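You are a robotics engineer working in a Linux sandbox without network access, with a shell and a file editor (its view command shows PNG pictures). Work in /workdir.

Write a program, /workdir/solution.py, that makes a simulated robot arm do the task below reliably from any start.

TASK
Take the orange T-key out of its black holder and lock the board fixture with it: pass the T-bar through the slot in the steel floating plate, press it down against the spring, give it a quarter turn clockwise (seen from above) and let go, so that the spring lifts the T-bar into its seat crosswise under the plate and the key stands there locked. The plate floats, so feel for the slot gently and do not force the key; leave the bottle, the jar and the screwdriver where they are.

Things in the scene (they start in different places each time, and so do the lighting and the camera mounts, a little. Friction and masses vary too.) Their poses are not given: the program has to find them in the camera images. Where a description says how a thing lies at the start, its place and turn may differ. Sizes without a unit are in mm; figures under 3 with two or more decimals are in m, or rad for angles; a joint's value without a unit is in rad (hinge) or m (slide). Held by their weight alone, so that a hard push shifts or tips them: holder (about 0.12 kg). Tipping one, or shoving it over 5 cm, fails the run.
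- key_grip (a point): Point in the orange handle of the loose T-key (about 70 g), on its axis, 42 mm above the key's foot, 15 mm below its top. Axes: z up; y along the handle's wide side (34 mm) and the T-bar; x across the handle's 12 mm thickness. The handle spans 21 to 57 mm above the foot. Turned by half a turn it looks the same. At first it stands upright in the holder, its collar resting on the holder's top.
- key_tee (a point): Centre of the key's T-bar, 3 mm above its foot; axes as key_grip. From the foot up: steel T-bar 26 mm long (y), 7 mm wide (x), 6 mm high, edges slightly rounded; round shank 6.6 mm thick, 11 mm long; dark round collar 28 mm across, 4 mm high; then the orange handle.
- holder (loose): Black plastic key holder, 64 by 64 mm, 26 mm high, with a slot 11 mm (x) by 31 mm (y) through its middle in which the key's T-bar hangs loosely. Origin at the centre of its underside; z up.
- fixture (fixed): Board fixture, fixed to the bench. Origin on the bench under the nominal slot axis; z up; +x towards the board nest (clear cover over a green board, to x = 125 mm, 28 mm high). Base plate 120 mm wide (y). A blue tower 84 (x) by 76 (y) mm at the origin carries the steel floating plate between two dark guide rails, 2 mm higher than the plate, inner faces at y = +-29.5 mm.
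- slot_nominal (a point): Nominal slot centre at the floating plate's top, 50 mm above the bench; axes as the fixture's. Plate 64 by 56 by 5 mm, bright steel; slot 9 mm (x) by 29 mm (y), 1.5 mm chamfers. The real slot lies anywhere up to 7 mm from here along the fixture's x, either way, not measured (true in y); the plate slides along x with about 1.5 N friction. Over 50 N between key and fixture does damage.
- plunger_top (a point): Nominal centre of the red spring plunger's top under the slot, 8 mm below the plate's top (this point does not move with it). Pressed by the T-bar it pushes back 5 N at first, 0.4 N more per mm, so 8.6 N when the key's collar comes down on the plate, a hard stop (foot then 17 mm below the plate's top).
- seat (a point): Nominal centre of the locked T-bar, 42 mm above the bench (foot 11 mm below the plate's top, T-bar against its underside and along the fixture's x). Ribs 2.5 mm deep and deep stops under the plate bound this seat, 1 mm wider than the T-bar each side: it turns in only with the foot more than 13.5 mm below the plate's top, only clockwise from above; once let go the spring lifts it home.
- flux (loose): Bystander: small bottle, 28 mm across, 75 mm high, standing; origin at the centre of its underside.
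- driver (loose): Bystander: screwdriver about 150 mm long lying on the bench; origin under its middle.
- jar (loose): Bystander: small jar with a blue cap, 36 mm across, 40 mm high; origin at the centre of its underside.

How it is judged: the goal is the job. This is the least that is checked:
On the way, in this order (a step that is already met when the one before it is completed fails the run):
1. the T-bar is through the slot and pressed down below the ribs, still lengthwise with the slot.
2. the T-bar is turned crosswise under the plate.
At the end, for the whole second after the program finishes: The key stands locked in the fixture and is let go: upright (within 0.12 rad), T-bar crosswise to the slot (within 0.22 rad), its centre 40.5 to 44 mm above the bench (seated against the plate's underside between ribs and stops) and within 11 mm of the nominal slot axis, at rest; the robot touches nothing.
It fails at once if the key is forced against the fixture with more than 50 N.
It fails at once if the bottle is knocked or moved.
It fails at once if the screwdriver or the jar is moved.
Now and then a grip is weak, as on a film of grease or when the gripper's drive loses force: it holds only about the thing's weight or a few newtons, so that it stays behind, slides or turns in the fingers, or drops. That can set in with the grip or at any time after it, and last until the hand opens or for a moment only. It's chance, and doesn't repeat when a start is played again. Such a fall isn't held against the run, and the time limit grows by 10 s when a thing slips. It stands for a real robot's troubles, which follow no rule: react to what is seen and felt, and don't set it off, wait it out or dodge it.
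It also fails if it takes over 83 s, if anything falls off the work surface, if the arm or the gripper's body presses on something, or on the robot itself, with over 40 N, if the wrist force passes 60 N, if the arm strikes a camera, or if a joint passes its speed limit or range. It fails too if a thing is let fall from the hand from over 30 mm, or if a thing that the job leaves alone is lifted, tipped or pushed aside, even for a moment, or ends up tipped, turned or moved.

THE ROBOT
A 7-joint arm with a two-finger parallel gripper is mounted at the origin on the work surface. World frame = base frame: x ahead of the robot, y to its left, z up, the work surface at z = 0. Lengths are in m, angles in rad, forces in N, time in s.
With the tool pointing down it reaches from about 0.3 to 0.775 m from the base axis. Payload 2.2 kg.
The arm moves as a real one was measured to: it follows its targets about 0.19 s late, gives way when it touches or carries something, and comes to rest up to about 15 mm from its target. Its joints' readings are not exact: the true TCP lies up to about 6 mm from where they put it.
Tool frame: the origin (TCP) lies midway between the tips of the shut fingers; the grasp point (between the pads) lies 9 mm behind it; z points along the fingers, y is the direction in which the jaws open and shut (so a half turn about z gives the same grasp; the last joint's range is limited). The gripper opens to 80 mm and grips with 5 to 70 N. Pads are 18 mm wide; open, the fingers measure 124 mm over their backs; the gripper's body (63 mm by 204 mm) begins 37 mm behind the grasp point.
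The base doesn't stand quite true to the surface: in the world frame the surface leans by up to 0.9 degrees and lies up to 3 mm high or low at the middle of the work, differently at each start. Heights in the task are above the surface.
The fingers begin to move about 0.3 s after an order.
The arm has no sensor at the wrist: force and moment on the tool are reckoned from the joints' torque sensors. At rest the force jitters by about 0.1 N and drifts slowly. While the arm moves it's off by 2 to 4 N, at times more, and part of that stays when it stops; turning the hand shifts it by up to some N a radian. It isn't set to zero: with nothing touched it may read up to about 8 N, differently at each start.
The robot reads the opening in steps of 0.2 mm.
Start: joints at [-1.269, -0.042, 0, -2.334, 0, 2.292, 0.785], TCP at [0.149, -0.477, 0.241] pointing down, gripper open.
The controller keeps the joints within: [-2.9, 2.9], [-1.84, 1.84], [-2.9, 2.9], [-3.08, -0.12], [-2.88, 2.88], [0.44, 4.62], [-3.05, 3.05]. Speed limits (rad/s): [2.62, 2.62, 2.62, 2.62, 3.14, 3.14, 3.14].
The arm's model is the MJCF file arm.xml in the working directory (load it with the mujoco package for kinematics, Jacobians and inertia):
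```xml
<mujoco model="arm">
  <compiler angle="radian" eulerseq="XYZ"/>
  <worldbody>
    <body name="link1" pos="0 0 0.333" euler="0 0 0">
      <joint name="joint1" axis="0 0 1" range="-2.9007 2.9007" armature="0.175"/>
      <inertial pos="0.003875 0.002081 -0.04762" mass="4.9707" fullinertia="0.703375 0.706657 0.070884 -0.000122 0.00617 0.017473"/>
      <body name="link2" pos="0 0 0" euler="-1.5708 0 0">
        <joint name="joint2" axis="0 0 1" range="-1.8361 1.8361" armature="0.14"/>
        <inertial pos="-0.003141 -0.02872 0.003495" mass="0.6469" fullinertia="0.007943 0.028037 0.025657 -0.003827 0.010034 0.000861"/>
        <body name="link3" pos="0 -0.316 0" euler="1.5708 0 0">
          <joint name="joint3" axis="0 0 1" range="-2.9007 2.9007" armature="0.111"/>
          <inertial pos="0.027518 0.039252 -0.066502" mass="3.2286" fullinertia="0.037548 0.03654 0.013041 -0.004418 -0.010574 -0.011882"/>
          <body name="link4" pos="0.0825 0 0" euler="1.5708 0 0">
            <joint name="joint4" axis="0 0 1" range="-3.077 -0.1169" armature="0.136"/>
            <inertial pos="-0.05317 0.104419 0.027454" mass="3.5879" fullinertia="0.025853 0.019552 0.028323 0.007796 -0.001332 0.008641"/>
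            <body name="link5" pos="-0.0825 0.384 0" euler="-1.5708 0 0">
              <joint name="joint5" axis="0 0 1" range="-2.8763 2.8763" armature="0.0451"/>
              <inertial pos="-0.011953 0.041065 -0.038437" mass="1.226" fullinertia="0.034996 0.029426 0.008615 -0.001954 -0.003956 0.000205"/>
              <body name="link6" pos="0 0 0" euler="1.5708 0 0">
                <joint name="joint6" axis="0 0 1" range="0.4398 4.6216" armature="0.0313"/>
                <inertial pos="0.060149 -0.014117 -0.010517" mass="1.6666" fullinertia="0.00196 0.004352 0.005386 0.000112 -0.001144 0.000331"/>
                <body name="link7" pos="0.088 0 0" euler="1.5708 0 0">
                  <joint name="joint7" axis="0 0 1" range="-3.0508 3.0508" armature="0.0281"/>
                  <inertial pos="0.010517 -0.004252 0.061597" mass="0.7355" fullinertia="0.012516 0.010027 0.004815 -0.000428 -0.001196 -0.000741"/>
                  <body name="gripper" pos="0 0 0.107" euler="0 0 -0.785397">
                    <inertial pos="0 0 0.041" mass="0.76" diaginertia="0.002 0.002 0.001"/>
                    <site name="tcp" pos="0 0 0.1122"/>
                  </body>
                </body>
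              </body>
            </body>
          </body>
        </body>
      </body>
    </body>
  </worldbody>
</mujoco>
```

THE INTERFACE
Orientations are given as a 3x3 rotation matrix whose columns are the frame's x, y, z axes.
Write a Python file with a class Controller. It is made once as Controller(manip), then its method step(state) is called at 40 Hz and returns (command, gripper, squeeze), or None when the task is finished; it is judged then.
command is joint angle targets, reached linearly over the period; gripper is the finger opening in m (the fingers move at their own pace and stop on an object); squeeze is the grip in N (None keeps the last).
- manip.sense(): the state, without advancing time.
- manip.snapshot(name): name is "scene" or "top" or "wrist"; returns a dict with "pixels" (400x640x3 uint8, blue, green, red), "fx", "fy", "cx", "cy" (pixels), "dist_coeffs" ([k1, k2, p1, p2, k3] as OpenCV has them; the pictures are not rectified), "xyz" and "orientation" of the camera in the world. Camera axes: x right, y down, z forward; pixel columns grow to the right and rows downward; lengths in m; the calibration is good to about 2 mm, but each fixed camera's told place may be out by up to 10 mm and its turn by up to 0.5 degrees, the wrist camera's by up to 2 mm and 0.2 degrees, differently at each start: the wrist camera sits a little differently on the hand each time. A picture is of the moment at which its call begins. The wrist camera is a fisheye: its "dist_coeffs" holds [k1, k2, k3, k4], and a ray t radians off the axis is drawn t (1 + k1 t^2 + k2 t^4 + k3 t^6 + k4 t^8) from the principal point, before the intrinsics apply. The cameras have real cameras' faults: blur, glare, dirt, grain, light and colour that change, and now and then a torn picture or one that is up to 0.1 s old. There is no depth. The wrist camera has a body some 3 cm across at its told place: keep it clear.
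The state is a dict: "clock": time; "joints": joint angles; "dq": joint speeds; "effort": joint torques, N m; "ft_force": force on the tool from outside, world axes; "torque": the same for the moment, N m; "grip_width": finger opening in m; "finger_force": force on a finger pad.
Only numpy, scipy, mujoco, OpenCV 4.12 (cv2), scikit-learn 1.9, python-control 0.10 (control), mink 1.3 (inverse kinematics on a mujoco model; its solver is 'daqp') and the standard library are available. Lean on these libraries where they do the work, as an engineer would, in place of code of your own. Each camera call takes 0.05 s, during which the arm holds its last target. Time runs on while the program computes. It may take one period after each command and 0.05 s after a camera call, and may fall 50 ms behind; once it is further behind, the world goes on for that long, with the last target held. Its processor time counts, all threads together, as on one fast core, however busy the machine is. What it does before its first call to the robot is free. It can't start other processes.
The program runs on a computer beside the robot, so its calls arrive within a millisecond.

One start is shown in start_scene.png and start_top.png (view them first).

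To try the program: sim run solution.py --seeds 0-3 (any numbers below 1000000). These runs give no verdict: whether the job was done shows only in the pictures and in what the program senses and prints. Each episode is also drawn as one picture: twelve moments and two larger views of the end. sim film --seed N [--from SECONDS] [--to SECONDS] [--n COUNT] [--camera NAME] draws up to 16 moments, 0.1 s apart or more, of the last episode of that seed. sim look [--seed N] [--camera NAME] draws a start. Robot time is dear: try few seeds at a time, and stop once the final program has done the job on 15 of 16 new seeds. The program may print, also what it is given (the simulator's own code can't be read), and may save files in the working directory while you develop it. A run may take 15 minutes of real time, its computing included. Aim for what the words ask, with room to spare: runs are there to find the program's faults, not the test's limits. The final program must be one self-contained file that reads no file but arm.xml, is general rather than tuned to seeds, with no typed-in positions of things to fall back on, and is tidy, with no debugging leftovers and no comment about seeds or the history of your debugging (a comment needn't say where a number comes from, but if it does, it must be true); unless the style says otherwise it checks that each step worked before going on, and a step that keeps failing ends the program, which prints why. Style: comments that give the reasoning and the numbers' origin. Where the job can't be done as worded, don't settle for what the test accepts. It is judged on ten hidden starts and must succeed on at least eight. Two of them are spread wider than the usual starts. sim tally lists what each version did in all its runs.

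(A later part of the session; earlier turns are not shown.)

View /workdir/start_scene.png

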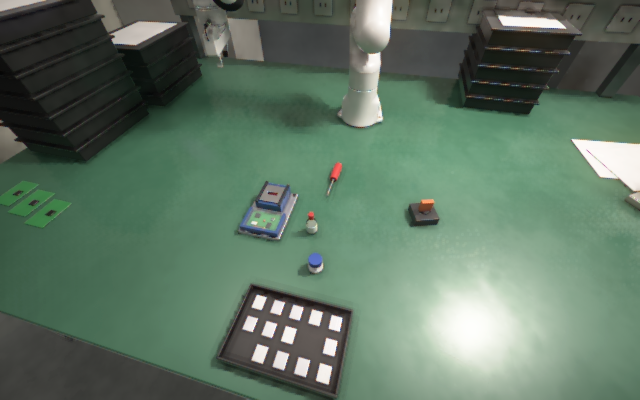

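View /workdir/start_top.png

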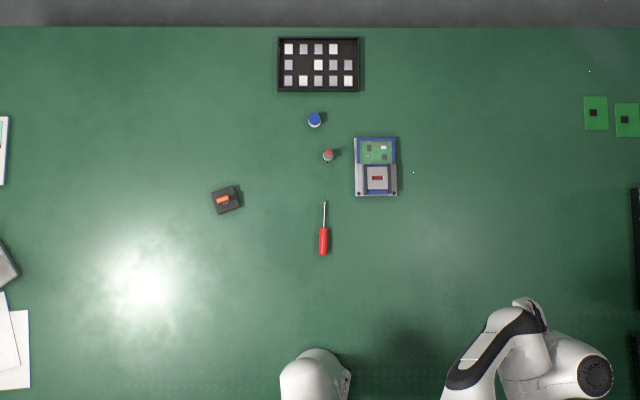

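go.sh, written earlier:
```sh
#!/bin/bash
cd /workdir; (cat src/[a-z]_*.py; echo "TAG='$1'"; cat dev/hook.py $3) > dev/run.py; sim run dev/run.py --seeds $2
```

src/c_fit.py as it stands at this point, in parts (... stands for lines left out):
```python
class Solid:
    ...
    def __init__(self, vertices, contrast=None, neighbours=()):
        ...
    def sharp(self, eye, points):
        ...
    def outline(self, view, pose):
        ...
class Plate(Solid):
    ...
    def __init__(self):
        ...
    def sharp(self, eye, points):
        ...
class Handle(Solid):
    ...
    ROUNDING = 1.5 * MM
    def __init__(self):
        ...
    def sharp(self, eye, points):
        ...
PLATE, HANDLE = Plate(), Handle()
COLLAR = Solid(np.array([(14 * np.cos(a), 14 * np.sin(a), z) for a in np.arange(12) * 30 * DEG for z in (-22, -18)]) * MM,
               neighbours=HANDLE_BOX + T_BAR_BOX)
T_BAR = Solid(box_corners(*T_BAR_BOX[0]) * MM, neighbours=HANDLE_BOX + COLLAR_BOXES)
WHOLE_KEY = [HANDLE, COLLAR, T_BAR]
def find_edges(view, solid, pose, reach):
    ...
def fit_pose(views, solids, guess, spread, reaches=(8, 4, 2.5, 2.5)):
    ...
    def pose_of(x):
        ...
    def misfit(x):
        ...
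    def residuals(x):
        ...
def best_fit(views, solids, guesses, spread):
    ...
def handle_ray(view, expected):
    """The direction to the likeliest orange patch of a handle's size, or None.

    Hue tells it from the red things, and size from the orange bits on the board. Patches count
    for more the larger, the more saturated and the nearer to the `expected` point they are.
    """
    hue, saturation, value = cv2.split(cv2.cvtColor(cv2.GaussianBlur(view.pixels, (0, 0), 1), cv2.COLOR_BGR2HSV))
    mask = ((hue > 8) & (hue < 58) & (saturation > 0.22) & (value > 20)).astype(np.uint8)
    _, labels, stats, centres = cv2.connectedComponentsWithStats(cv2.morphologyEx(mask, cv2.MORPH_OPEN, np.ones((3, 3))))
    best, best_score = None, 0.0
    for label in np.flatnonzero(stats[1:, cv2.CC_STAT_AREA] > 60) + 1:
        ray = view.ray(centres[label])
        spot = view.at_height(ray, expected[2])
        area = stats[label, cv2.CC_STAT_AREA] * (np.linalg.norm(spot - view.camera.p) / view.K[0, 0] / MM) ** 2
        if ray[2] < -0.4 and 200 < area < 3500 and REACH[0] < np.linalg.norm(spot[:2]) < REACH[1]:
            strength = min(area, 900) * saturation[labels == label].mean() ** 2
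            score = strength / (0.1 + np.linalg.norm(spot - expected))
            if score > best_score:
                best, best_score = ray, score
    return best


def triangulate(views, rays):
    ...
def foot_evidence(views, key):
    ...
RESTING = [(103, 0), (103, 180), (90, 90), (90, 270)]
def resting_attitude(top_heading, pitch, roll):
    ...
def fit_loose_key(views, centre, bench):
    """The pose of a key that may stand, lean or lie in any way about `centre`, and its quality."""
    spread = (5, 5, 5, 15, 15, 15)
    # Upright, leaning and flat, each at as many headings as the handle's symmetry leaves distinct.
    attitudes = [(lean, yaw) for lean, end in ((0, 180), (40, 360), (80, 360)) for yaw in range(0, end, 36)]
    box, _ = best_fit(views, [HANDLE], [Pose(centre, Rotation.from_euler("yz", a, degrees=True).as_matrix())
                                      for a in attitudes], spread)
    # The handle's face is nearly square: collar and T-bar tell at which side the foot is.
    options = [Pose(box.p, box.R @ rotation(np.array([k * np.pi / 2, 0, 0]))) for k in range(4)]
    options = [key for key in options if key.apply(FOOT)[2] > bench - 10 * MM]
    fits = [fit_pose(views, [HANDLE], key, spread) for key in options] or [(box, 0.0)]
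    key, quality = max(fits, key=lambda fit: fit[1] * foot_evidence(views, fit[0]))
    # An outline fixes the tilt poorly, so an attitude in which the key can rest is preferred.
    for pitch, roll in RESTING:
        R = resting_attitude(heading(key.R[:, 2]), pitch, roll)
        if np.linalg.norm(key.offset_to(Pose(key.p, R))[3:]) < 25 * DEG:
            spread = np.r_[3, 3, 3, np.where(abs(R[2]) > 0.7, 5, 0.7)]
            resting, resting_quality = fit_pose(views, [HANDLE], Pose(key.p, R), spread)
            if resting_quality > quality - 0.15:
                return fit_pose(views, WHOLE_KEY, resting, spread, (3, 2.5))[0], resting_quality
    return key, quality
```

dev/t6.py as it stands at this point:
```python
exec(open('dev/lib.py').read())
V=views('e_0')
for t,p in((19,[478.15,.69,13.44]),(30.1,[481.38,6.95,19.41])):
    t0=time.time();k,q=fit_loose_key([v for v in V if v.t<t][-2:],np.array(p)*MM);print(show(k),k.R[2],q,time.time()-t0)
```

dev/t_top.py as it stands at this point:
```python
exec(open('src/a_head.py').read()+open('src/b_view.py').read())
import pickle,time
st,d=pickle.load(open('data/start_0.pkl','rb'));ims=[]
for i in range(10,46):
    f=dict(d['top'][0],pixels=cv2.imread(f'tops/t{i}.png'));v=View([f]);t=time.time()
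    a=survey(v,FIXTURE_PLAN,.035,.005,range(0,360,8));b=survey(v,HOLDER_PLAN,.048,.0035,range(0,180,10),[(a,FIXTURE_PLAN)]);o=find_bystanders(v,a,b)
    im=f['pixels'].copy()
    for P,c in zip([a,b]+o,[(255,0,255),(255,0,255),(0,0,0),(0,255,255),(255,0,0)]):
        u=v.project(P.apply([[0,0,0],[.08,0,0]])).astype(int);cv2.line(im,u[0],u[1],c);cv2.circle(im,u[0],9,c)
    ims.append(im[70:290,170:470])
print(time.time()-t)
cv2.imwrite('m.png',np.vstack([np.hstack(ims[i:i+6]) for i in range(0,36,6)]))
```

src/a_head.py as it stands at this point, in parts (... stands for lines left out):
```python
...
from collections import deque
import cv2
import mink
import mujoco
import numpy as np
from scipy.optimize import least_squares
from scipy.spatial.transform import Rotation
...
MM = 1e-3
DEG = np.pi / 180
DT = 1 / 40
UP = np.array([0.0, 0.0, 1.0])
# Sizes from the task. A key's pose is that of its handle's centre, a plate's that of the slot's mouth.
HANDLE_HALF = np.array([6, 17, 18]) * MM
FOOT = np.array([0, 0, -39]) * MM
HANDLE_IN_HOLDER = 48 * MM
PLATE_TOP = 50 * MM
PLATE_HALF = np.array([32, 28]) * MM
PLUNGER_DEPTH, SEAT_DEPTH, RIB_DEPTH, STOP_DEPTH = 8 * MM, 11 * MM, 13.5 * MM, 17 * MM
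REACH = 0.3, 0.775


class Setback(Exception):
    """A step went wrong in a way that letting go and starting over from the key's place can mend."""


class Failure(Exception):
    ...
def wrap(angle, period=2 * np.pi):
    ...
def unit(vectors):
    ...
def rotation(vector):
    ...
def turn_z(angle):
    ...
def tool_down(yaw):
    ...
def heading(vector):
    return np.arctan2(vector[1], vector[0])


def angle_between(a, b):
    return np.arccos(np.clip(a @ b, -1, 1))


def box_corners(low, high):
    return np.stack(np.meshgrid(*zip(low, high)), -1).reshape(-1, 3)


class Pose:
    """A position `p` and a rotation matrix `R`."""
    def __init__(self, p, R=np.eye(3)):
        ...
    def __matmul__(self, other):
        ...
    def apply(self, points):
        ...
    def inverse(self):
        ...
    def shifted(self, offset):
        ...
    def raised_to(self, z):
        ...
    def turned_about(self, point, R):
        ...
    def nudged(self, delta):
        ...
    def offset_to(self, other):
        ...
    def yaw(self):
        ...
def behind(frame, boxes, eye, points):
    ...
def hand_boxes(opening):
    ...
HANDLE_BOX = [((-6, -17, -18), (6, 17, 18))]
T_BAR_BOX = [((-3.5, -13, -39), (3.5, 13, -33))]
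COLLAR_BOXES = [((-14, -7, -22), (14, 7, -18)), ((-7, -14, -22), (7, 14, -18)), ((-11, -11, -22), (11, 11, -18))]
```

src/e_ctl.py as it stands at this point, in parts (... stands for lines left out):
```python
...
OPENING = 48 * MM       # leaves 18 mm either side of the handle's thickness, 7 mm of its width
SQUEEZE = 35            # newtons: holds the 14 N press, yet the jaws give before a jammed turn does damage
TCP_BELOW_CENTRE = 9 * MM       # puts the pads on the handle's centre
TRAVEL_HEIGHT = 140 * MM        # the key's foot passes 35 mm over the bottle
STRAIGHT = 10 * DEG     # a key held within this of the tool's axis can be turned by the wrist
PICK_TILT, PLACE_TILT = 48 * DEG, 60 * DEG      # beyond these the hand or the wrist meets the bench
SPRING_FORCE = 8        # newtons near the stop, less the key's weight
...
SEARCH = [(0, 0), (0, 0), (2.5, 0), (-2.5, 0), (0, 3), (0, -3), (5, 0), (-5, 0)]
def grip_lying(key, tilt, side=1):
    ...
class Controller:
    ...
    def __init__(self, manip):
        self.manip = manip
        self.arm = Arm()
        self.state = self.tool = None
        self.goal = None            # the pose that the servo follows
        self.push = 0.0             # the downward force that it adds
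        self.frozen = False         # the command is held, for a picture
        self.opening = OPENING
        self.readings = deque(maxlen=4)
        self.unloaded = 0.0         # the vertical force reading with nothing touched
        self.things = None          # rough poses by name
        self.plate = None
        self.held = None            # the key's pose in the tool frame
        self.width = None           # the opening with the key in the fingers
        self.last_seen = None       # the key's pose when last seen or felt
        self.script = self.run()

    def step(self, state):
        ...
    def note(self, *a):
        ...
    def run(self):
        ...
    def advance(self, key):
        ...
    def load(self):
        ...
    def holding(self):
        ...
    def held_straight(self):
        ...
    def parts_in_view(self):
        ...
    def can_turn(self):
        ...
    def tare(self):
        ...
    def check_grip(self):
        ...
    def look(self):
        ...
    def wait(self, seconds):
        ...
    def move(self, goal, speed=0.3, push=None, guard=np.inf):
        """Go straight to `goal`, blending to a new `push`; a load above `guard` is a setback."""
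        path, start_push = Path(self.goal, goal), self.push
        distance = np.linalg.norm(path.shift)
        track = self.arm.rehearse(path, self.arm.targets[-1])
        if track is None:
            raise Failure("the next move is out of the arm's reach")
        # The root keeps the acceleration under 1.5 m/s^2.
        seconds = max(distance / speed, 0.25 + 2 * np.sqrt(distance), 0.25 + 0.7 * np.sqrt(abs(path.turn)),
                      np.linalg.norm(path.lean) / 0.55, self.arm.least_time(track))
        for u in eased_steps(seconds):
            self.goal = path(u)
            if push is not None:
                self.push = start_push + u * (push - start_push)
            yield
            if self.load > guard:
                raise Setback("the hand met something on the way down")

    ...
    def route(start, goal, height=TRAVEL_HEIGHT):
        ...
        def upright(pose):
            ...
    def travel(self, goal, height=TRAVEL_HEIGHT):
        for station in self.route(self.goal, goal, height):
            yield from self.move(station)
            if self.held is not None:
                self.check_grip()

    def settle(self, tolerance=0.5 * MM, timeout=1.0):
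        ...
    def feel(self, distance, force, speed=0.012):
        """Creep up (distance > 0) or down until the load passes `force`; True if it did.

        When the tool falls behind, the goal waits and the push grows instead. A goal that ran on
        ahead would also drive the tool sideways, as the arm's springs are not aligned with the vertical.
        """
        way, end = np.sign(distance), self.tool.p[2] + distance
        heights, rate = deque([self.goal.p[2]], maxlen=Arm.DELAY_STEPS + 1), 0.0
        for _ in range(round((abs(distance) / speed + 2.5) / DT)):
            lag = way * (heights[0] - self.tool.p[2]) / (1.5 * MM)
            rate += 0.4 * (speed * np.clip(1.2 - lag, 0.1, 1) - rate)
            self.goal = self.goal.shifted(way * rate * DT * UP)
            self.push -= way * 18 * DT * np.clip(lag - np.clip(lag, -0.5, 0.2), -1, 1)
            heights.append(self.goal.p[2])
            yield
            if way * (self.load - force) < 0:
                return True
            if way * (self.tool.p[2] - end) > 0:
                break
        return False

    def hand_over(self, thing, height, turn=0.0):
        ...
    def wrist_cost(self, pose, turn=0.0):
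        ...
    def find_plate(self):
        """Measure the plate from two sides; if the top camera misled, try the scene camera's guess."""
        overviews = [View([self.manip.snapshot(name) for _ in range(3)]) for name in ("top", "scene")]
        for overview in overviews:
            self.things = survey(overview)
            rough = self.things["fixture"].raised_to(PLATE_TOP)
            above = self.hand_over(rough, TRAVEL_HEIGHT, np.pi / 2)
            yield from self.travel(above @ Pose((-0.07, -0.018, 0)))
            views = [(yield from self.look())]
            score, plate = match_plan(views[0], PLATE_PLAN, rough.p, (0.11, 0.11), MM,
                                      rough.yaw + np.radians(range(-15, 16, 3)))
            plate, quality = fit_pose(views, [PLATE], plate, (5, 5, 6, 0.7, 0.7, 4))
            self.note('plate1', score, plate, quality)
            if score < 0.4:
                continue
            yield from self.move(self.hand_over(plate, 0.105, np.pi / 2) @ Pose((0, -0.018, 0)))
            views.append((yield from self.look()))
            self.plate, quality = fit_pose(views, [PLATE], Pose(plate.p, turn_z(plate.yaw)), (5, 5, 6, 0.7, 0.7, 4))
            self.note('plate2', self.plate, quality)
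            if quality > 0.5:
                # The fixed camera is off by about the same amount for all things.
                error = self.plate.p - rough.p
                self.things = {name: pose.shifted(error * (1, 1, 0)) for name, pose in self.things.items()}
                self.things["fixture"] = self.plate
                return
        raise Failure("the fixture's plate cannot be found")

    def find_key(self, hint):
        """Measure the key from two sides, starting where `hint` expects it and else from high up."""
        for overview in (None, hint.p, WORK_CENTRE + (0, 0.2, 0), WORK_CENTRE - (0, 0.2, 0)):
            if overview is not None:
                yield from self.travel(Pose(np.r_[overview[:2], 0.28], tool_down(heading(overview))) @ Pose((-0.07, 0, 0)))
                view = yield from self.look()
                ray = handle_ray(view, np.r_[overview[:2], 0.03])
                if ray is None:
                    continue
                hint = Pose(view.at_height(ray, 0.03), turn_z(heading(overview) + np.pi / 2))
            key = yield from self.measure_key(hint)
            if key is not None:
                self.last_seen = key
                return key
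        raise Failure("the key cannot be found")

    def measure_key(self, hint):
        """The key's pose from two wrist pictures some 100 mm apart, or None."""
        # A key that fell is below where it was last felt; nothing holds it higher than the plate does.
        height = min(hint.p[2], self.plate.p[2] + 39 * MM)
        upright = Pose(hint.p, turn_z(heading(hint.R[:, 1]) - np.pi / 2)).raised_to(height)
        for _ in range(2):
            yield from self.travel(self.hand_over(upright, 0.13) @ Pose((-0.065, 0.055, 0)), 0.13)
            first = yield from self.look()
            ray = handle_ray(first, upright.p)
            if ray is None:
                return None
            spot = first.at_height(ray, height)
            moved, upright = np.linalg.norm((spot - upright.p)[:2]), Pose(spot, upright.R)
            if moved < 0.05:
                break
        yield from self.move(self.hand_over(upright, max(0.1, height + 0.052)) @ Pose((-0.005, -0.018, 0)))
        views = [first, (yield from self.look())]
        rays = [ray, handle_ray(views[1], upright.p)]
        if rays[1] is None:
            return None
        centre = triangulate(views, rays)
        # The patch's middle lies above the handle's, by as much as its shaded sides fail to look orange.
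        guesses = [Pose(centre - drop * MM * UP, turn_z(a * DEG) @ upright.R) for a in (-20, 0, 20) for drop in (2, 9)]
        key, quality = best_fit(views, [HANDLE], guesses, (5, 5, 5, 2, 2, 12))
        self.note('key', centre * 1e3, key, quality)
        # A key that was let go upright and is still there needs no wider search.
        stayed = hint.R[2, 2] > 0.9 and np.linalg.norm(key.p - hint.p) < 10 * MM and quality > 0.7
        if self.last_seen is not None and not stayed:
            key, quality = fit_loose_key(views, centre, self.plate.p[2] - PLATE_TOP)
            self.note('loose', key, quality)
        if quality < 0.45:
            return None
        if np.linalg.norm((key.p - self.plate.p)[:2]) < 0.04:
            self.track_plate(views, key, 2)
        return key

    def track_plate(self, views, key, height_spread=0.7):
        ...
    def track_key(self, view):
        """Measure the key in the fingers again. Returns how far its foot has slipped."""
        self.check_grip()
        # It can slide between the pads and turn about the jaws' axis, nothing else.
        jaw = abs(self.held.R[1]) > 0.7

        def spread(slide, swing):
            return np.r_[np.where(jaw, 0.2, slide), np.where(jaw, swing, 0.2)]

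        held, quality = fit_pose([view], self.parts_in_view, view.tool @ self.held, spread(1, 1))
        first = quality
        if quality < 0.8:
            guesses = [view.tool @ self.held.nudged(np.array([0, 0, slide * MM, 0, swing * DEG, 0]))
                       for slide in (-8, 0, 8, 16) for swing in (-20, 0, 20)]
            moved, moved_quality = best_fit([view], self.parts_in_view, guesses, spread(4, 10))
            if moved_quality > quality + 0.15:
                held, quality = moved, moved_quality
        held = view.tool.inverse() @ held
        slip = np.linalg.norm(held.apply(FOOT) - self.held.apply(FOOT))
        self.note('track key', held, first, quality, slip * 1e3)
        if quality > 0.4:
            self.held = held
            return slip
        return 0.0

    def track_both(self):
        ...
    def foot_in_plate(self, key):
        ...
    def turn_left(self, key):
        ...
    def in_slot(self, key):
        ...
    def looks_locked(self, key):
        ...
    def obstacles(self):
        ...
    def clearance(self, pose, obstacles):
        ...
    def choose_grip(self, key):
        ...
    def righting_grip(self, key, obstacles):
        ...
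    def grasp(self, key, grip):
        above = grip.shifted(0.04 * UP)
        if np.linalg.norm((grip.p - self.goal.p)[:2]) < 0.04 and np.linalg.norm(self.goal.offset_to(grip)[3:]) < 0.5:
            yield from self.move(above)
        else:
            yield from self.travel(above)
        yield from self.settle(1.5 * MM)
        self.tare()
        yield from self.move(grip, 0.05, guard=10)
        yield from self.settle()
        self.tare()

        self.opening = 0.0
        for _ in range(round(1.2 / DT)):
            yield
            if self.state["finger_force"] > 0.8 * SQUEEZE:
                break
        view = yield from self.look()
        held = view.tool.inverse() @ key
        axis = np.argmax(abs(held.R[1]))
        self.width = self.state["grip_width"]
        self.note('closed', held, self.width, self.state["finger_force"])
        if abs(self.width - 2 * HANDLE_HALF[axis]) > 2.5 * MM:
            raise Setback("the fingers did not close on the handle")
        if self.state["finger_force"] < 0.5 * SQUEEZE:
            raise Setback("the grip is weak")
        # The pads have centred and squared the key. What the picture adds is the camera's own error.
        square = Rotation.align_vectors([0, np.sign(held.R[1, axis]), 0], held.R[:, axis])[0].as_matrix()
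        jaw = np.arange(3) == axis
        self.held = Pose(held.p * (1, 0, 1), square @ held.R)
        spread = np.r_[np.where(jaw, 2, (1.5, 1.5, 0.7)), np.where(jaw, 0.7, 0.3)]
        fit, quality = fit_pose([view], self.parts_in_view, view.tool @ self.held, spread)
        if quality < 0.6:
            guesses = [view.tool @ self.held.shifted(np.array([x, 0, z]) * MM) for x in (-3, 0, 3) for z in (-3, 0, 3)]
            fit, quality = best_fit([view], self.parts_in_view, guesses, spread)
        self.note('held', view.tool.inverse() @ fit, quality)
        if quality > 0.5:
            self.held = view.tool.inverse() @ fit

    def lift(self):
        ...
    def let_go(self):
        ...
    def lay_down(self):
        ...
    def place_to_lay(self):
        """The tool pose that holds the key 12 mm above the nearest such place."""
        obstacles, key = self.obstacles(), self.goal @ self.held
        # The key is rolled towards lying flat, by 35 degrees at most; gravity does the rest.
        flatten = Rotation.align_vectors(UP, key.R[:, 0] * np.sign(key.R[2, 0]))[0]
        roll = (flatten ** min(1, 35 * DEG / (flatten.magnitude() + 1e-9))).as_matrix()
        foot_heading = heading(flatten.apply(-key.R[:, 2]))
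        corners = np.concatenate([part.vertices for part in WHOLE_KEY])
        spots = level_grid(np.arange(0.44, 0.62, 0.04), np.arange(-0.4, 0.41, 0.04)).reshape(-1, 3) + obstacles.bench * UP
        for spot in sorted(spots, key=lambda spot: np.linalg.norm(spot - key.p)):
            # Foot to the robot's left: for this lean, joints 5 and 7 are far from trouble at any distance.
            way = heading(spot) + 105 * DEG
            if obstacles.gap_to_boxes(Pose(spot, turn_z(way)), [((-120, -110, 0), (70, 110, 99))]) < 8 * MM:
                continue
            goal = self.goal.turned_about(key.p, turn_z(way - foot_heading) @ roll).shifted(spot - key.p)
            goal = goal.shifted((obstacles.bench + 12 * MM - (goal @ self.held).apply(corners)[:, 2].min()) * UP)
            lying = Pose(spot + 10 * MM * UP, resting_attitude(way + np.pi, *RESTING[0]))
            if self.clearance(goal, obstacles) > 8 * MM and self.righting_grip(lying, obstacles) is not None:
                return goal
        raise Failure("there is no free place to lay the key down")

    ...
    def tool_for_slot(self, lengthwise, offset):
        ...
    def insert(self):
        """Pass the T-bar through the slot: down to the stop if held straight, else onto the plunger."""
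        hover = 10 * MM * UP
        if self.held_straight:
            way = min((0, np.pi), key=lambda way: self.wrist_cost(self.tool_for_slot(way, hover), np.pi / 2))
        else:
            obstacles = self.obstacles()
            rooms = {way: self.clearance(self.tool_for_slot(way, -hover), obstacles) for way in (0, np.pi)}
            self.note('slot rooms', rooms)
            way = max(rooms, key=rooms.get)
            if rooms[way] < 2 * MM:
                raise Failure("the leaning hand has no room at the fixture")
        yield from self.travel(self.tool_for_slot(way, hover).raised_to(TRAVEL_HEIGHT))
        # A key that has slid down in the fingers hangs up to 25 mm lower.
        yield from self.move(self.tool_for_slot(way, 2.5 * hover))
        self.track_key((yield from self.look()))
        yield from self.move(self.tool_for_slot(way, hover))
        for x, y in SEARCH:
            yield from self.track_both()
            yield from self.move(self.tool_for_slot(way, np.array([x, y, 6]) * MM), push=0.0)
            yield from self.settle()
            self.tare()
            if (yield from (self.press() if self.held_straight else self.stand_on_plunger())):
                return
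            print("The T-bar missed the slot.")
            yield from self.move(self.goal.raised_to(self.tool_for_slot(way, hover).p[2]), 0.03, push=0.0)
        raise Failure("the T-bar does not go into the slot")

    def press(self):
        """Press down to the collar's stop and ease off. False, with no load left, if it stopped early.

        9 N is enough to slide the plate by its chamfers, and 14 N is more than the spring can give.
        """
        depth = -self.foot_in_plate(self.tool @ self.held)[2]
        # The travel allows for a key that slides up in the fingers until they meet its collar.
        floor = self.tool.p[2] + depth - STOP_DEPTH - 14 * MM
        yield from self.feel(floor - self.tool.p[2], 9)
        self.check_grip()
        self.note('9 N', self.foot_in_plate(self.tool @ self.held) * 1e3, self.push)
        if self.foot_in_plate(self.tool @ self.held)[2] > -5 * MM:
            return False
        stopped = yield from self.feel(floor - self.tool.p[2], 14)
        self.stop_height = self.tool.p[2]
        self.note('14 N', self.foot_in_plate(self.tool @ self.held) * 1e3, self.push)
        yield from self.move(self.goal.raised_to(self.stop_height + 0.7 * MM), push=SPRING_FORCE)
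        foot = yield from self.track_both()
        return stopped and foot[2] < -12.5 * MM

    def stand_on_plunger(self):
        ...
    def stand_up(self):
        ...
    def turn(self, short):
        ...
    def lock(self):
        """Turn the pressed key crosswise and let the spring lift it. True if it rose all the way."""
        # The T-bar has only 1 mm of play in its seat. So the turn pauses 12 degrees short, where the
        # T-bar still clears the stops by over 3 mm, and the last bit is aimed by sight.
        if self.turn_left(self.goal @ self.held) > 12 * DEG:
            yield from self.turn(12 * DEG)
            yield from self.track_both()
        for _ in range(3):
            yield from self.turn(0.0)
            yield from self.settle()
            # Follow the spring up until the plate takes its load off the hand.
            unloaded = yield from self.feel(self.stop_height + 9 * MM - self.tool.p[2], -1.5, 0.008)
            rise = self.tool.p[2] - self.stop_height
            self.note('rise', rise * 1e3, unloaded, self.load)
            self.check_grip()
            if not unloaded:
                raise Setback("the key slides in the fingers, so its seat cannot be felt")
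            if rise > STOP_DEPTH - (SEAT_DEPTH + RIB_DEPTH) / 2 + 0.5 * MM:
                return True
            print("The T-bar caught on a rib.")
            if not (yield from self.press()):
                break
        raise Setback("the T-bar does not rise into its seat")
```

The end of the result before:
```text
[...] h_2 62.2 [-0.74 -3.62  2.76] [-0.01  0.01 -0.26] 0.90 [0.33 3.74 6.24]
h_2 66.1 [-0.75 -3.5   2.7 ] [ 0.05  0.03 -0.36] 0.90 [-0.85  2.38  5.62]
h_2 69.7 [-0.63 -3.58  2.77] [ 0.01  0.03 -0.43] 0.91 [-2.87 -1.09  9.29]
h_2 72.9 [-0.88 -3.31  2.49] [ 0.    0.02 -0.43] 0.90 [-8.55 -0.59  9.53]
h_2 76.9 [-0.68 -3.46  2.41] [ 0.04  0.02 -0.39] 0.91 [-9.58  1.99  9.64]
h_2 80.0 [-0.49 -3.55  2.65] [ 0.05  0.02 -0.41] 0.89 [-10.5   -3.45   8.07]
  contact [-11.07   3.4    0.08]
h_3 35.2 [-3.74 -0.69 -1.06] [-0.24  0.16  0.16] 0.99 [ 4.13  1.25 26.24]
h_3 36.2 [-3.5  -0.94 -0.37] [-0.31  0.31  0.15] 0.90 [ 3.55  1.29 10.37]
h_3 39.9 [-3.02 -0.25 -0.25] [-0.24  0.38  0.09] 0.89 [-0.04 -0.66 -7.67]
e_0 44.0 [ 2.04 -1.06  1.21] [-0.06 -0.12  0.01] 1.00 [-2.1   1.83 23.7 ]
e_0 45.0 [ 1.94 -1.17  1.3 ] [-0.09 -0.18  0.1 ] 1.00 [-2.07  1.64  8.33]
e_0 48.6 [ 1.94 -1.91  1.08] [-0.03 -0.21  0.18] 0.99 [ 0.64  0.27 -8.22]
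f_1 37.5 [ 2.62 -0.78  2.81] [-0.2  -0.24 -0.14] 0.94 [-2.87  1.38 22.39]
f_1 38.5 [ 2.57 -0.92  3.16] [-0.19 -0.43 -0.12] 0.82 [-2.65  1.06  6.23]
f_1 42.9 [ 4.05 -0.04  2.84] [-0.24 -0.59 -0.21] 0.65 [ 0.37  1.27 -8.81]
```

```bash
cd /workdir; python - <<'E'
exec(open('dev/sub.py').read())
s=open('src/c_fit.py').read()
a=s.index("    # An outline fixes the tilt poorly")
s=s[:a]+'''    if key.R[2, 2] > 0.5:
        return key, quality
    # The handle's outline fixes a lying key's tilt poorly. Collar and T-bar are in view now and help,
    # and an attitude in which the key can rest is preferred unless it fits clearly worse.
    free, free_quality = fit_pose(views, WHOLE_KEY, key, spread, (4, 2.5, 2.5))
    for pitch, roll in RESTING:
        R = resting_attitude(heading(key.R[:, 2]), pitch, roll)
        if np.linalg.norm(key.offset_to(Pose(key.p, R))[3:]) < 35 * DEG:
            spread = np.r_[3, 3, 3, np.where(abs(R[2]) > 0.7, 5, 0.7)]
            resting, _ = fit_pose(views, [HANDLE], Pose(key.p, R), spread)
            resting, resting_quality = fit_pose(views, WHOLE_KEY, resting, spread, (4, 2.5, 2.5))
            if DEBUG: print('   ',show(free),free_quality,resting_quality)
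            if resting_quality > free_quality - 0.12:
                return resting, quality
    return free, quality


'''
open('src/c_fit.py','w').write(s)
E
cat > dev/t13.py <<'E'
exec(open('dev/lib.py').read());DEBUG=1
ims=[]
for f in sys.argv[1:]:
    V=views(f);N=load(f)[2]
    for (t,n),(t2,n2) in zip(N,N[1:]):
        if n2.startswith('loose'):
            c=np.array(n[5:n.index(']')].split(),float)*MM;vs=[v for v in V if v.t<t][-2:]
            if c[2]>.04: continue
            k,q=fit_loose_key(vs,c,0.);print(f,'%.1f'%t,show(k),k.R[2],'q %.2f'%q)
            ims+=[draw(v,WHOLE_KEY,k,2,60) for v in vs]
tile(ims,8)
E
python dev/t13.py e_0 f_1 g_0 g_5 h_0 h_1 h_2 h_3
```

View /workdir/m.png

```text
    [478.71   0.36  13.01] [142.68  72.26 149.4 ] 0.7596793058743464 0.7436555442075732
e_0 19.0 [478.35   0.25  11.17] [174.3   76.95 179.82] [-0.97  0.   -0.23] q 0.95
    [481.27   6.79  17.18] [75.69 -1.46 89.9 ] 0.7802644147235449 0.7615758051419502
e_0 30.1 [481.26   6.75  17.04] [75.55 -0.72 89.87] [0.01 1.   0.  ] q 0.91
    [ 573.39 -334.97   24.79] [-10.87  -0.91 -89.1 ] 0.8057483301819569 0.8176508578328137
f_1 21.7 [ 573.4  -334.96   24.77] [-10.72  -0.61 -89.67] [ 0.01 -1.    0.01] q 1.00
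    [454.65  46.07   7.48] [ -18.6    76.73 -171.85] 0.7005721592373482 0.7073709707043807
g_0 21.2 [454.66  46.09   7.48] [ -26.81   76.79 -179.97] [-0.97 -0.   -0.23] q 0.92
    [ 495.91 -238.43   11.69] [-80.15  70.37 128.65] 0.6959943572293757 0.7048212847501875
g_0 37.9 [ 496.36 -238.73    9.77] [-29.43  77.11 177.83] [-0.97  0.01 -0.22] q 0.77
    [ 495.03 -239.99   11.83] [-79.35  68.77 126.92] 0.6930879269098909 0.6768406143249924
g_0 54.0 [ 495.47 -240.26    9.58] [-24.83  77.18 179.5 ] [-0.98  0.   -0.22] q 0.62
    [ 493.98 -243.37   11.36] [-77.73  69.19 126.53] 0.688560598350081 0.6563029410947869
g_0 66.6 [ 494.39 -243.52    9.71] [-23.55  77.2  178.93] [-0.98  0.   -0.22] q 0.79
    [ 495.44 -240.49   11.49] [-80.06  69.87 127.14] 0.7048484365014088 0.7063262004610213
g_0 82.6 [ 495.91 -240.86    9.38] [ -25.09   77.15 -179.68] [-0.97 -0.   -0.22] q 0.82
    [530.43 -24.26   9.57] [ -93.36   76.17 -178.65] 0.6102470369076005 0.6188994164648353
g_5 20.0 [530.31 -24.14   9.56] [-94.77  76.63 179.78] [-0.97  0.   -0.23] q 0.95
    [ 395.25 -160.82    8.93] [ 87.96  77.68 174.59] 0.7980320617854267 0.8183656980337445
h_0 23.1 [ 395.35 -160.79    8.96] [  94.07   77.47 -179.5 ] [-0.98 -0.   -0.22] q 0.77
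    [ 394.87 -160.21   10.31] [ 36.71  72.87 125.12] 0.8135538181173629 0.7264212692780415
h_0 32.8 [ 395.12 -159.94    9.22] [ 92.79  78.85 179.7 ] [-0.98  0.   -0.19] q 0.89
    [ 417.73 -157.76    9.68] [ 73.44  75.94 145.38] 0.7464399962839894 0.7534590512154825
h_0 48.5 [ 417.68 -157.5     8.58] [ 108.99   77.13 -178.9 ] [-0.97 -0.   -0.22] q 0.93
    [554.79 341.37  13.05] [  57.23   78.24 -174.74] 0.7343016465064292 0.7289505188276776
h_1 21.8 [554.84 341.38  13.12] [  51.98   77.88 -179.85] [-0.98 -0.   -0.21] q 1.00
    [ 411.65 -373.36   14.92] [-113.8    76.75 -178.69] 0.7547978830878127 0.7688385485791507
h_2 20.5 [ 411.7  -373.3    14.91] [-114.83   76.97 -179.68] [-0.97 -0.   -0.23] q 1.00
    [ 518.55 -405.03   15.72] [ 111.27   73.34 -138.21] 0.7378834078704891 0.7552860966132113
h_2 40.9 [ 518.29 -404.9    15.34] [ 67.97  77.67 179.96] [-0.98  0.   -0.21] q 0.79
    [523.55  20.03  16.15] [-1.79  5.07 90.14] 0.6677275324399999 0.6406575021881716
h_3 20.9 [523.91  20.18  16.33] [-2.13  1.17 90.13] [-0.02  1.   -0.  ] q 0.93
```

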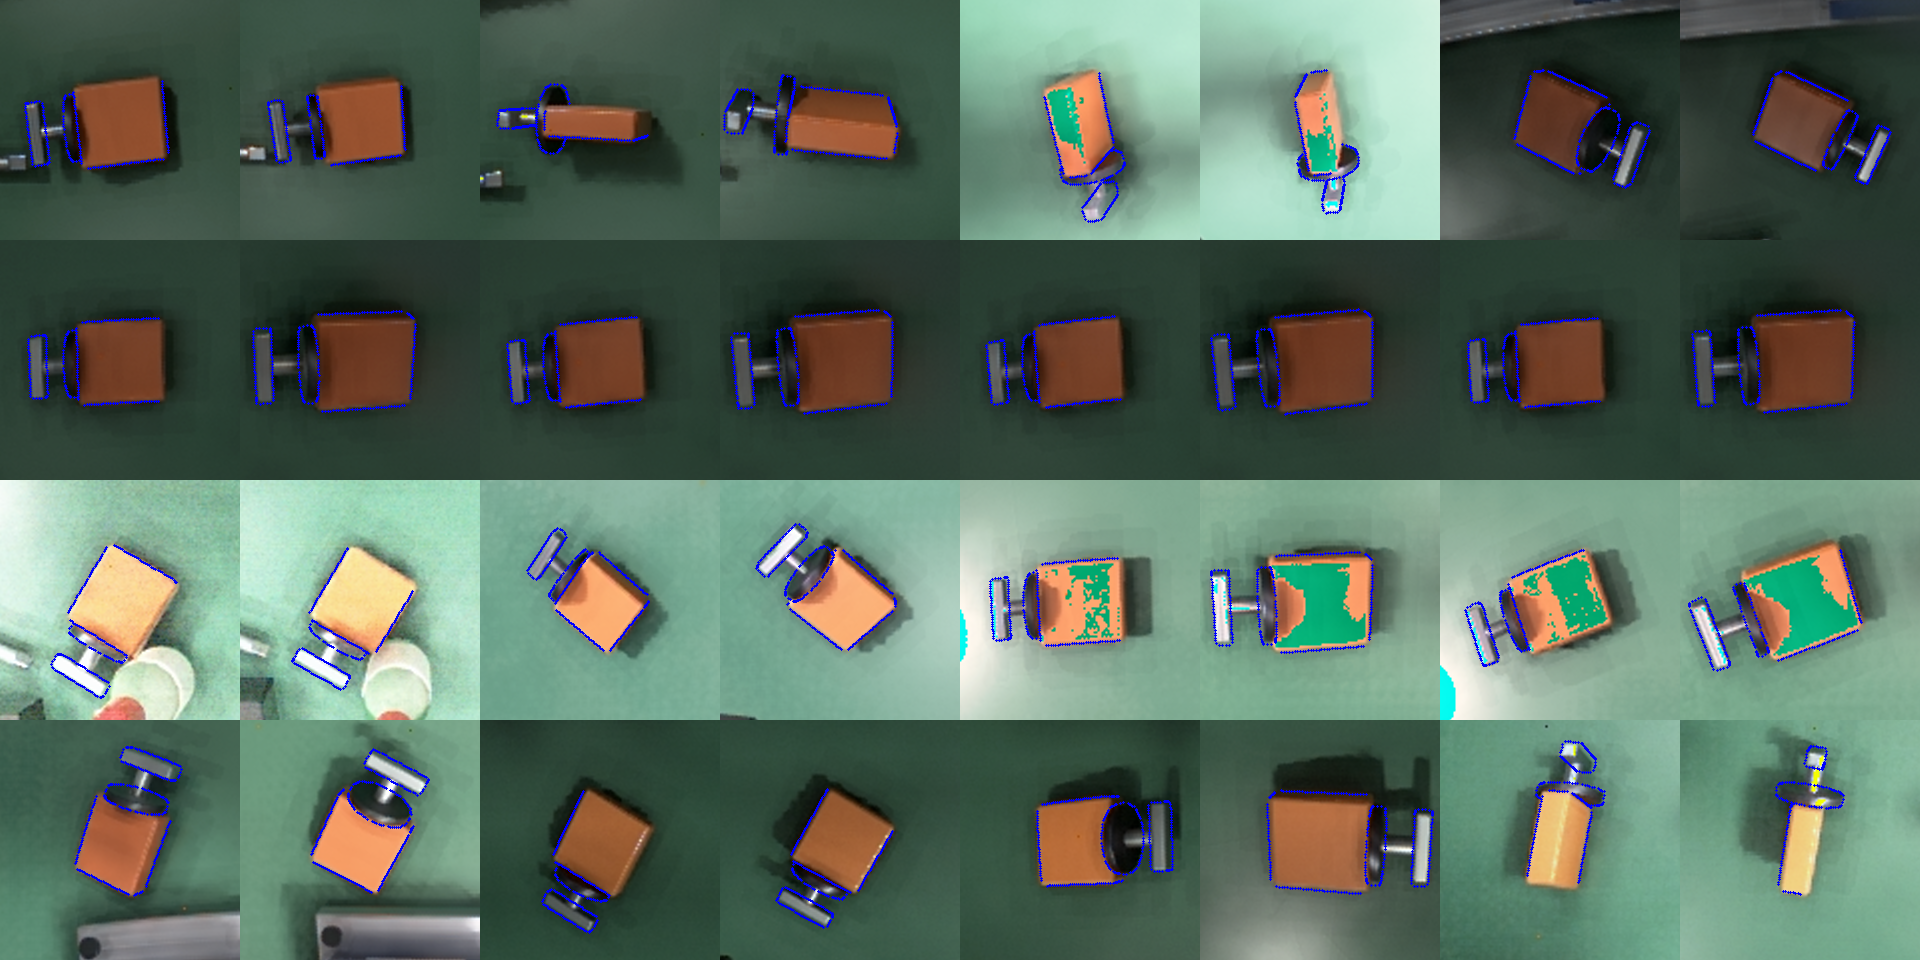

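```bash
cd /workdir; python - <<'E'
exec(open('dev/sub.py').read())
s=open('src/c_fit.py').read();s=''.join(l for l in s.splitlines(True) if 'DEBUG' not in l);open('src/c_fit.py','w').write(s)
sub('src/c_fit.py','free_quality - 0.12','free_quality - 0.15','REACH[0] < np.linalg.norm(spot[:2]) < REACH[1]','in_reach(spot)')
sub('src/a_head.py','REACH = 0.3, 0.775\n','','def box_corners','''def in_reach(point):
    return 0.3 < np.linalg.norm(point[:2]) < 0.775


def box_corners''')
s=open('src/e_ctl.py').read()
a=s.index("        # The key is rolled towards");b=s.index('        raise Failure("there is no free place')
s=s[:a]+'''        # The key is rolled to within its resting slope of lying flat, by 35 degrees at most; gravity does the rest.
        flatten = Rotation.align_vectors(UP, key.R[:, 0] * np.sign(key.R[2, 0]))[0]
        roll = rotation(flatten.as_rotvec() / (flatten.magnitude() + 1e-9) * np.clip(flatten.magnitude() - 15 * DEG, 0, 35 * DEG))
        foot_heading = heading(flatten.apply(-key.R[:, 2]))
        corners = np.concatenate([part.vertices for part in WHOLE_KEY])
        spots = level_grid(np.arange(0.4, 0.62, 0.05), np.arange(-0.4, 0.41, 0.05)).reshape(-1, 3) + obstacles.bench * UP
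        for spot in sorted(spots, key=lambda spot: np.linalg.norm(spot - key.p)):
            # Foot to the robot's left or towards it: leaning outwards is singular, and to the right joint 7 runs out.
            for way in heading(spot) + np.radians([105, 150, 65, 190]):
                if obstacles.gap_to_boxes(Pose(spot, turn_z(way)), [((-120, -110, 0), (70, 110, 99))]) < 8 * MM:
                    continue
                goal = self.goal.turned_about(key.p, turn_z(way - foot_heading) @ roll).shifted(spot - key.p)
                goal = goal.shifted((obstacles.bench + 12 * MM - (goal @ self.held).apply(corners)[:, 2].min()) * UP)
                lying = Pose(spot + 10 * MM * UP, resting_attitude(way + np.pi, *RESTING[0]))
                if self.clearance(goal, obstacles) > 8 * MM and self.righting_grip(lying, obstacles) is not None:
                    return goal
'''+s[b:]
open('src/e_ctl.py','w').write(s)
sub('src/e_ctl.py','np.linalg.norm(path.lean) / 0.55','np.linalg.norm(path.lean) / 0.75','''            heights.append(self.goal.p[2])
            yield
''','''            heights.append(self.goal.p[2])
            yield
            self.check_grip()
''','''        yield from self.feel(floor - self.tool.p[2], 9)
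        self.check_grip()
''','''        yield from self.feel(floor - self.tool.p[2], 9)
''','''            self.check_grip()
            if not unloaded''','''            if not unloaded''','''        yield from self.move(self.tool_for_slot(way, hover))
''','''        self.tare()
        yield from self.move(self.tool_for_slot(way, hover), guard=12)
''','''        self.last_seen = None ''','''        self.stop_height = None     # the tool's height with the collar on the plate
        self.last_seen = None ''','''            above = self.hand_over(rough''','''            if not in_reach(rough.p):
                continue
            above = self.hand_over(rough''','''            if overview is not None:
''','''            if not in_reach(hint.p if overview is None else overview):
                continue
            if overview is not None:
''','''        for _ in range(2):
            yield from self.travel(self.hand_over(upright, 0.13) @ Pose((-0.065, 0.055, 0)), 0.13)
''','''        turn = self.turn_left(hint) if self.in_slot(hint) else 0.0
        for _ in range(2):
            # The camera, 72 mm ahead of the tool and 18 mm to its side, looks first from one side,
            # whichever is easier to reach, and then along the handle.
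            sides = [self.hand_over(upright, 0.13, turn) @ Pose((-0.065, y - 0.018, 0)) for y in (-0.07, 0.07)]
            yield from self.travel(min(sides, key=lambda pose: abs(np.linalg.norm(pose.p[:2]) - WORK_CENTRE[0])), 0.13)
''','max(0.1, height + 0.052))','max(0.1, height + 0.052), turn)')
E
echo "MODES=['drop']" > dev/modes.py; dev/go.sh i 37-42 "dev/inj.py dev/modes.py" > i.txt;  grep -v "plate1\| 9 N\|track\|closed" i.txt | cut -c1-170
```

```text
seed 37: ran (91.07 s, 4.65 s of it while the program computed)
  peaks (forces smoothed over 0.04 s; joint_speed as a share of its limit): {'wrist_N': 16.37, 'joint_speed': 0.68}
  printed:
    data/i_1.pkl
    MODE drop
    5.7 plate2 <[434.52 158.    43.84] [ 9.46  0.02 -1.06]> 0.9683
    9.6 key [ 608.36 -221.09   50.93] <[ 608.25 -220.95   48.73] [126.31   0.67   1.49]> 1
    12.7 held <[ 0.09 -0.47 -8.76] [ -90.     -0.09 -178.48]> 1
    drop at 15.600932129152156
    Setback: the key has left the fingers.
    21.6 key [439.14  52.42   5.84] <[433.88  50.02 -13.3 ] [-164.23   -0.52   -0.38]> 0.4483
    21.6 loose <[437.84  53.52   4.74] [100.66  77.57 179.62]> 0.8397
    21.6 tilt 48 102.4 0.9671
    21.6 tilt 43 102.4 6.074
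    21.6 rooms [   10.      10.      -8.02    10.      10.      10.     -21.03 -1000.      10.      10.  ]
    Setback: the grip is weak.
    31.5 key [439.39  56.59   6.86] <[440.4   52.22  -8.26] [-77.61   1.52   2.08]> 0.5055
    31.5 loose <[439.23  56.82   6.19] [ 100.58   77.5  -179.85]> 0.7443
    31.5 tilt 48 102.5 3.328
    31.5 tilt 43 102.5 7.88
    31.5 rooms [10.   10.   -6.65 10.   10.   10.   -0.62 -0.62 10.   10.  ]
    37.4 held <[ 0.29 -1.16 -4.93] [ -0.44 -78.74   0.43]> 0.799
    39.1 tilt 48 103 58
    48.6 key [ 403.31 -150.74    8.69] <[ 401.31 -154.13   -6.61] [-94.12  -1.02  -4.24]> 0.5007
    48.6 loose <[ 403.14 -150.69    9.19] [ 84.59  78.79 179.75]> 0.9369
    48.6 tilt 48 101.2 63.82
    55.4 held <[-3.5  -0.83 -3.21] [179.96 -53.46 179.76]> 0.7197
    57.1 slot rooms {0: -1.0, 3.141592653589793: np.float64(0.013838539352063611)}
    76.6 key [435.39 157.46  80.3 ] <[435.04 157.32  76.02] [-171.84   -0.94    0.56]> 0.9772
    79.7 held <[ 0.57 -0.48 -8.72] [ -90.     -0.13 -179.16]> 1
    81.1 14 N [  0.     0.46 -15.39] 8.041
    88.0 rise 6.208 True -1.657
    The key was felt to rise into its seat; there is no time left to look at it.
seed 38: stopped at 83.00 s: out of time (83.0 s, 3.88 s of it while the program computed)
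  peaks (forces smoothed over 0.04 s; joint_speed as a share of its limit): {'wrist_N': 14.65, 'joint_speed': 0.67}
  printed:
    data/i_2.pkl
    MODE drop
    4.6 plate2 <[ 395.94 -229.88   50.04] [ 6.15 -0.01 -0.86]> 0.8648
    8.4 key [584.39 107.6   51.64] <[584.31 107.29  47.05] [ 8.09  0.53 -1.29]> 0.9595
    11.4 held <[ 0.16  0.29 -8.45] [ 90.    -0.05 178.48]> 0.9733
    drop at 14.39416072420623
    Setback: the key has left the fingers.
    23.3 key [349.65 -80.14  12.06] <[357.32 -73.11   1.2 ] [47.38 -1.69  1.34]> 0.6208
    23.3 loose <[349.26 -80.4   10.97] [ 133.67   76.8  -178.29]> 1
    23.3 tilt 48 103.2 0.2389
    23.3 tilt 43 103.2 7.711
    23.3 rooms [    6.6      6.6  -1000.       1.81     9.67     6.89    -1.44    -1.44    10.      -6.79]
    31.0 held <[-2.7   0.48 -2.65] [-179.89  -67.6   179.59]> 0.7395
    32.7 tilt 48 103 43.67
    45.0 key [400.68 150.65   5.78] <[410.24 147.98 -10.63] [-8.24  0.8  -1.26]> 0.5788
    45.0 loose <[401.57 150.25   9.17] [170.25  77.03 179.46]> 0.8851
    45.0 tilt 48 103 42.17
    52.8 held <[-6.55 -0.84  1.17] [-180.    -53.67  179.06]> 0.6828
    54.9 slot rooms {0: -1.0, 3.141592653589793: np.float64(0.014338250973175707)}
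    72.7 key [ 396.73 -230.43   86.4 ] <[ 395.82 -230.33   81.87] [-178.21   -0.71   -0.38]> 0.8219
    75.8 held <[-0.12  0.61 -8.69] [-89.95  -0.02 179.88]> 0.8812
    77.3 14 N [  0.76   0.31 -16.55] 8.014
seed 39: stopped at 83.00 s: out of time (83.0 s, 3.63 s of it while the program computed)
  peaks (forces smoothed over 0.04 s; joint_speed as a share of its limit): {'wrist_N': 15.87, 'joint_speed': 0.67}
  printed:
    data/i_0.pkl
    MODE drop
    6.0 plate2 <[557.89 246.72  52.87] [-8.77 -0.28 -0.39]> 0.9976
    9.9 key [ 508.13 -101.01   46.84] <[ 507.91 -100.31   47.86] [165.62  -0.24  -3.52]> 0.8642
    13.0 held <[ 0.39  1.09 -8.33] [-90.04   0.03 176.96]> 0.908
    drop at 15.724405924944126
    Setback: the key has left the fingers.
    20.7 key [552.49 168.48  27.37] <[553.95 167.51  16.93] [173.08   0.02  -0.17]> 0.7449
    20.7 loose <[553.04 169.18  20.52] [ -6.73   0.6  -89.69]> 0.8864
    20.7 tilt 48 89.69 -17.05
    20.7 tilt 43 89.69 -12.86
    20.7 tilt 38 89.69 -9.986
    20.7 tilt 33 89.69 -6.103
    20.7 rooms [ 6.09  6.09  3.95  3.95  2.23 -5.51  5.66  5.66 -8.17 -8.17]
    27.3 held <[ 0.12  1.3  -8.02] [-90.     0.01  90.37]> 0.9189
    28.8 tilt 48 103 35.13
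    45.6 key [405.58 386.73  14.83] <[407.86 385.81   2.16] [-4.28 -1.73 -1.44]> 0.4057
    45.6 loose <[403.9  386.42  15.8 ] [ 174.44   77.66 -179.41]> 0.8638
    45.6 tilt 48 102.3 31.34
    53.1 held <[-6.18  0.07 -0.5 ] [-179.99  -52.65  179.37]> 0.5872
    55.2 slot rooms {0: np.float64(0.013366618278527202), 3.141592653589793: np.float64(0.013677654083558612)}
    75.4 key [555.19 248.74  89.48] <[556.02 248.74  84.  ] [169.11  -0.07   1.99]> 0.7423
    78.7 held <[-0.63  0.92 -8.78] [ -90.03    0.06 -178.41]> 0.9729
    80.5 14 N [  0.1   -0.32 -20.77] 10.55
seed 40: stopped at 83.00 s: out of time (83.0 s, 3.92 s of it while the program computed)
  peaks (forces smoothed over 0.04 s; joint_speed as a share of its limit): {'wrist_N': 9.05, 'joint_speed': 0.67}
  printed:
    data/i_3.pkl
    MODE drop
    5.9 plate2 <[492.27 182.04  48.8 ] [-19.95   0.21  -0.74]> 0.9006
    10.0 key [ 520.47 -187.68   50.45] <[ 520.15 -187.51   48.59] [160.12  -1.61   2.15]> 0.9796
    13.1 held <[-0.09 -1.28 -8.79] [ -90.      0.1  -178.03]> 1
    drop at 15.850112399740478
    Setback: the key has left the fingers.
    20.9 key [447.8   88.38   8.6 ] <[445.2   88.67  -1.94] [169.    -0.84   0.53]> 0.4011
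    20.9 loose <[447.23  88.7    9.65] [-97.92  77.61 177.94]> 0.902
    20.9 tilt 48 102.4 -17.88
    20.9 tilt 43 102.4 -13.94
    20.9 rooms [   10.      10.       3.32     3.32 -1000.      -8.06    -1.85    -1.85    -9.04    -9.04]
    27.1 held <[-0.92 -1.76 -5.71] [ -0.33 -77.73   0.13]> 0.8093
    28.6 tilt 48 103 -1000
    28.6 tilt 43 103 -1000
    28.6 tilt 48 103 58
    41.2 key [449.01 402.13   8.32] <[454.43 403.78  -2.85] [-3.67  5.68 -0.08]> 0.4634
    41.2 loose <[448.3  401.78   6.79] [-165.37   76.89 -176.79]> 0.9949
    41.2 tilt 48 103.1 56.07
    49.5 held <[-3.84 -2.32 -2.63] [-179.95  -52.83  179.15]> 0.7309
    51.5 slot rooms {0: np.float64(0.013606658469437522), 3.141592653589793: np.float64(0.014454033393080507)}
    The T-bar missed the slot.
    The T-bar missed the slot.
    The T-bar missed the slot.
    The T-bar missed the slot.
    The T-bar missed the slot.
    The T-bar missed the slot.
seed 41: stopped at 93.01 s: out of time (93.01 s, 5.68 s of it while the program computed)
  peaks (forces smoothed over 0.04 s; joint_speed as a share of its limit): {'wrist_N': 9.38, 'joint_speed': 0.68}
  printed:
    data/i_4.pkl
    MODE drop
    4.4 plate2 <[ 528.   -132.86   52.72] [15.15  0.01 -1.2 ]> 0.8743
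    7.9 key [645.35 105.4   53.11] <[645.81 105.13  48.95] [ 9.13  0.47 -1.92]> 0.9915
    11.0 held <[ 0.21 -0.32 -8.76] [ 89.92  -0.03 178.1 ]> 0.9599
    drop at 14.093303066272568
    Setback: the key has left the fingers.
    20.1 key [609.09 -97.8   42.5 ] <[605.23 -95.2   45.11] [-1.04 -2.07  0.2 ]> 0.4956
    20.1 loose <[609.77 -99.38  42.  ] [-102.26   76.72  179.82]> 0.8754
    20.1 tilt 48 103.3 3.166
    20.1 tilt 43 103.3 3.623
    20.1 rooms [ -1.6   -1.6   -2.96  -2.96   0.91  -2.76  -2.96  -2.96   3.14 -20.08]
    28.0 held <[ 0.07 -0.67 -2.98] [-179.95  -69.06  178.79]> 0.7197
    29.9 tilt 48 103 58
    43.6 key [ 604.92 -305.87   18.93] <[ 604.21 -312.04    6.16] [-115.24    7.17    2.47]> 0.4742
    43.6 loose <[ 604.75 -304.92   17.07] [  78.75   78.81 -177.61]> 0.9949
    43.6 tilt 48 101.2 62.89
    Setback: the grip is weak.
    56.4 key [ 609.9  -305.93   19.18] <[ 610.1  -305.88    7.18] [-103.51   -2.05   -0.1 ]> 0.4285
    56.4 loose <[ 609.59 -305.02   17.28] [  76.6    78.8  -178.62]> 0.9949
    56.4 tilt 48 101.2 63.08
    64.1 held <[-10.59  -3.05   4.77] [179.91 -53.08 179.77]> 0.5099
    66.1 slot rooms {0: np.float64(0.01285617785845511), 3.141592653589793: np.float64(0.013225299102086613)}
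    The T-bar missed the slot.
    The T-bar missed the slot.
    The T-bar missed the slot.
    The T-bar missed the slot.
    The T-bar missed the slot.
seed 42: ran (82.45 s, 2.17 s of it while the program computed)
  peaks (forces smoothed over 0.04 s; joint_speed as a share of its limit): {'wrist_N': 13.78, 'joint_speed': 0.69}
  printed:
    data/i_5.pkl
    MODE drop
    4.5 plate2 <[ 539.94 -289.13   48.62] [ 9.18 -0.03 -0.36]> 0.6923
    8.4 key [583.92 202.76  55.66] <[584.2  202.48  52.55] [ 5.83  1.11 -0.69]> 0.9045
    11.4 held <[ 0.28 -0.57 -8.84] [ 89.98  -0.02 179.36]> 1
    drop at 13.674975658989585
    Setback: the key has left the fingers.
    23.1 key [581.2  233.19  53.7 ] <[583.27 230.24  43.03] [93.69  1.22 -0.71]> 0.218
    23.1 loose <[580.78 232.39  47.29] [ 10.43  -0.2  -89.79]> 0.8985
    23.1 tilt 48 89.79 9.115
    Setback: the grip is weak.
    37.9 key [579.79 233.21  50.31] <[579.6  232.6   47.56] [10.14  1.13 -0.29]> 0.9768
    37.9 loose <[579.59 233.96  48.38] [  9.86  -0.11 -89.23]> 0.9578
    37.9 tilt 48 89.23 10.36
    46.9 held <[ 2.89 -0.98 -8.66] [-90.05   0.05 139.03]> 1
    48.5 slot rooms {0: np.float64(0.01565537672637263), 3.141592653589793: np.float64(0.015717998260730927)}
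    67.8 key [ 539.79 -283.82   95.37] <[ 540.81 -288.97   78.62] [-171.17   -1.17    1.8 ]> 0.8189
    70.9 held <[-0.62 -1.2  -8.9 ] [ -90.02    0.06 -178.48]> 0.9473
    72.3 14 N [  0.1   -2.37 -20.59] 7.95
    79.3 rise 6.43 True -1.793
    The key was felt to rise into its seat; there is no time left to look at it.
seed 37 drawn, picture: /workdir/pics/film_36_37.png
seed 38 drawn, picture: /workdir/pics/film_36_38.png
seed 39 drawn, picture: /workdir/pics/film_36_39.png
seed 40 drawn, picture: /workdir/pics/film_36_40.png
seed 41 drawn, picture: /workdir/pics/film_36_41.png
seed 42 drawn, picture: /workdir/pics/film_36_42.png
6 run
```

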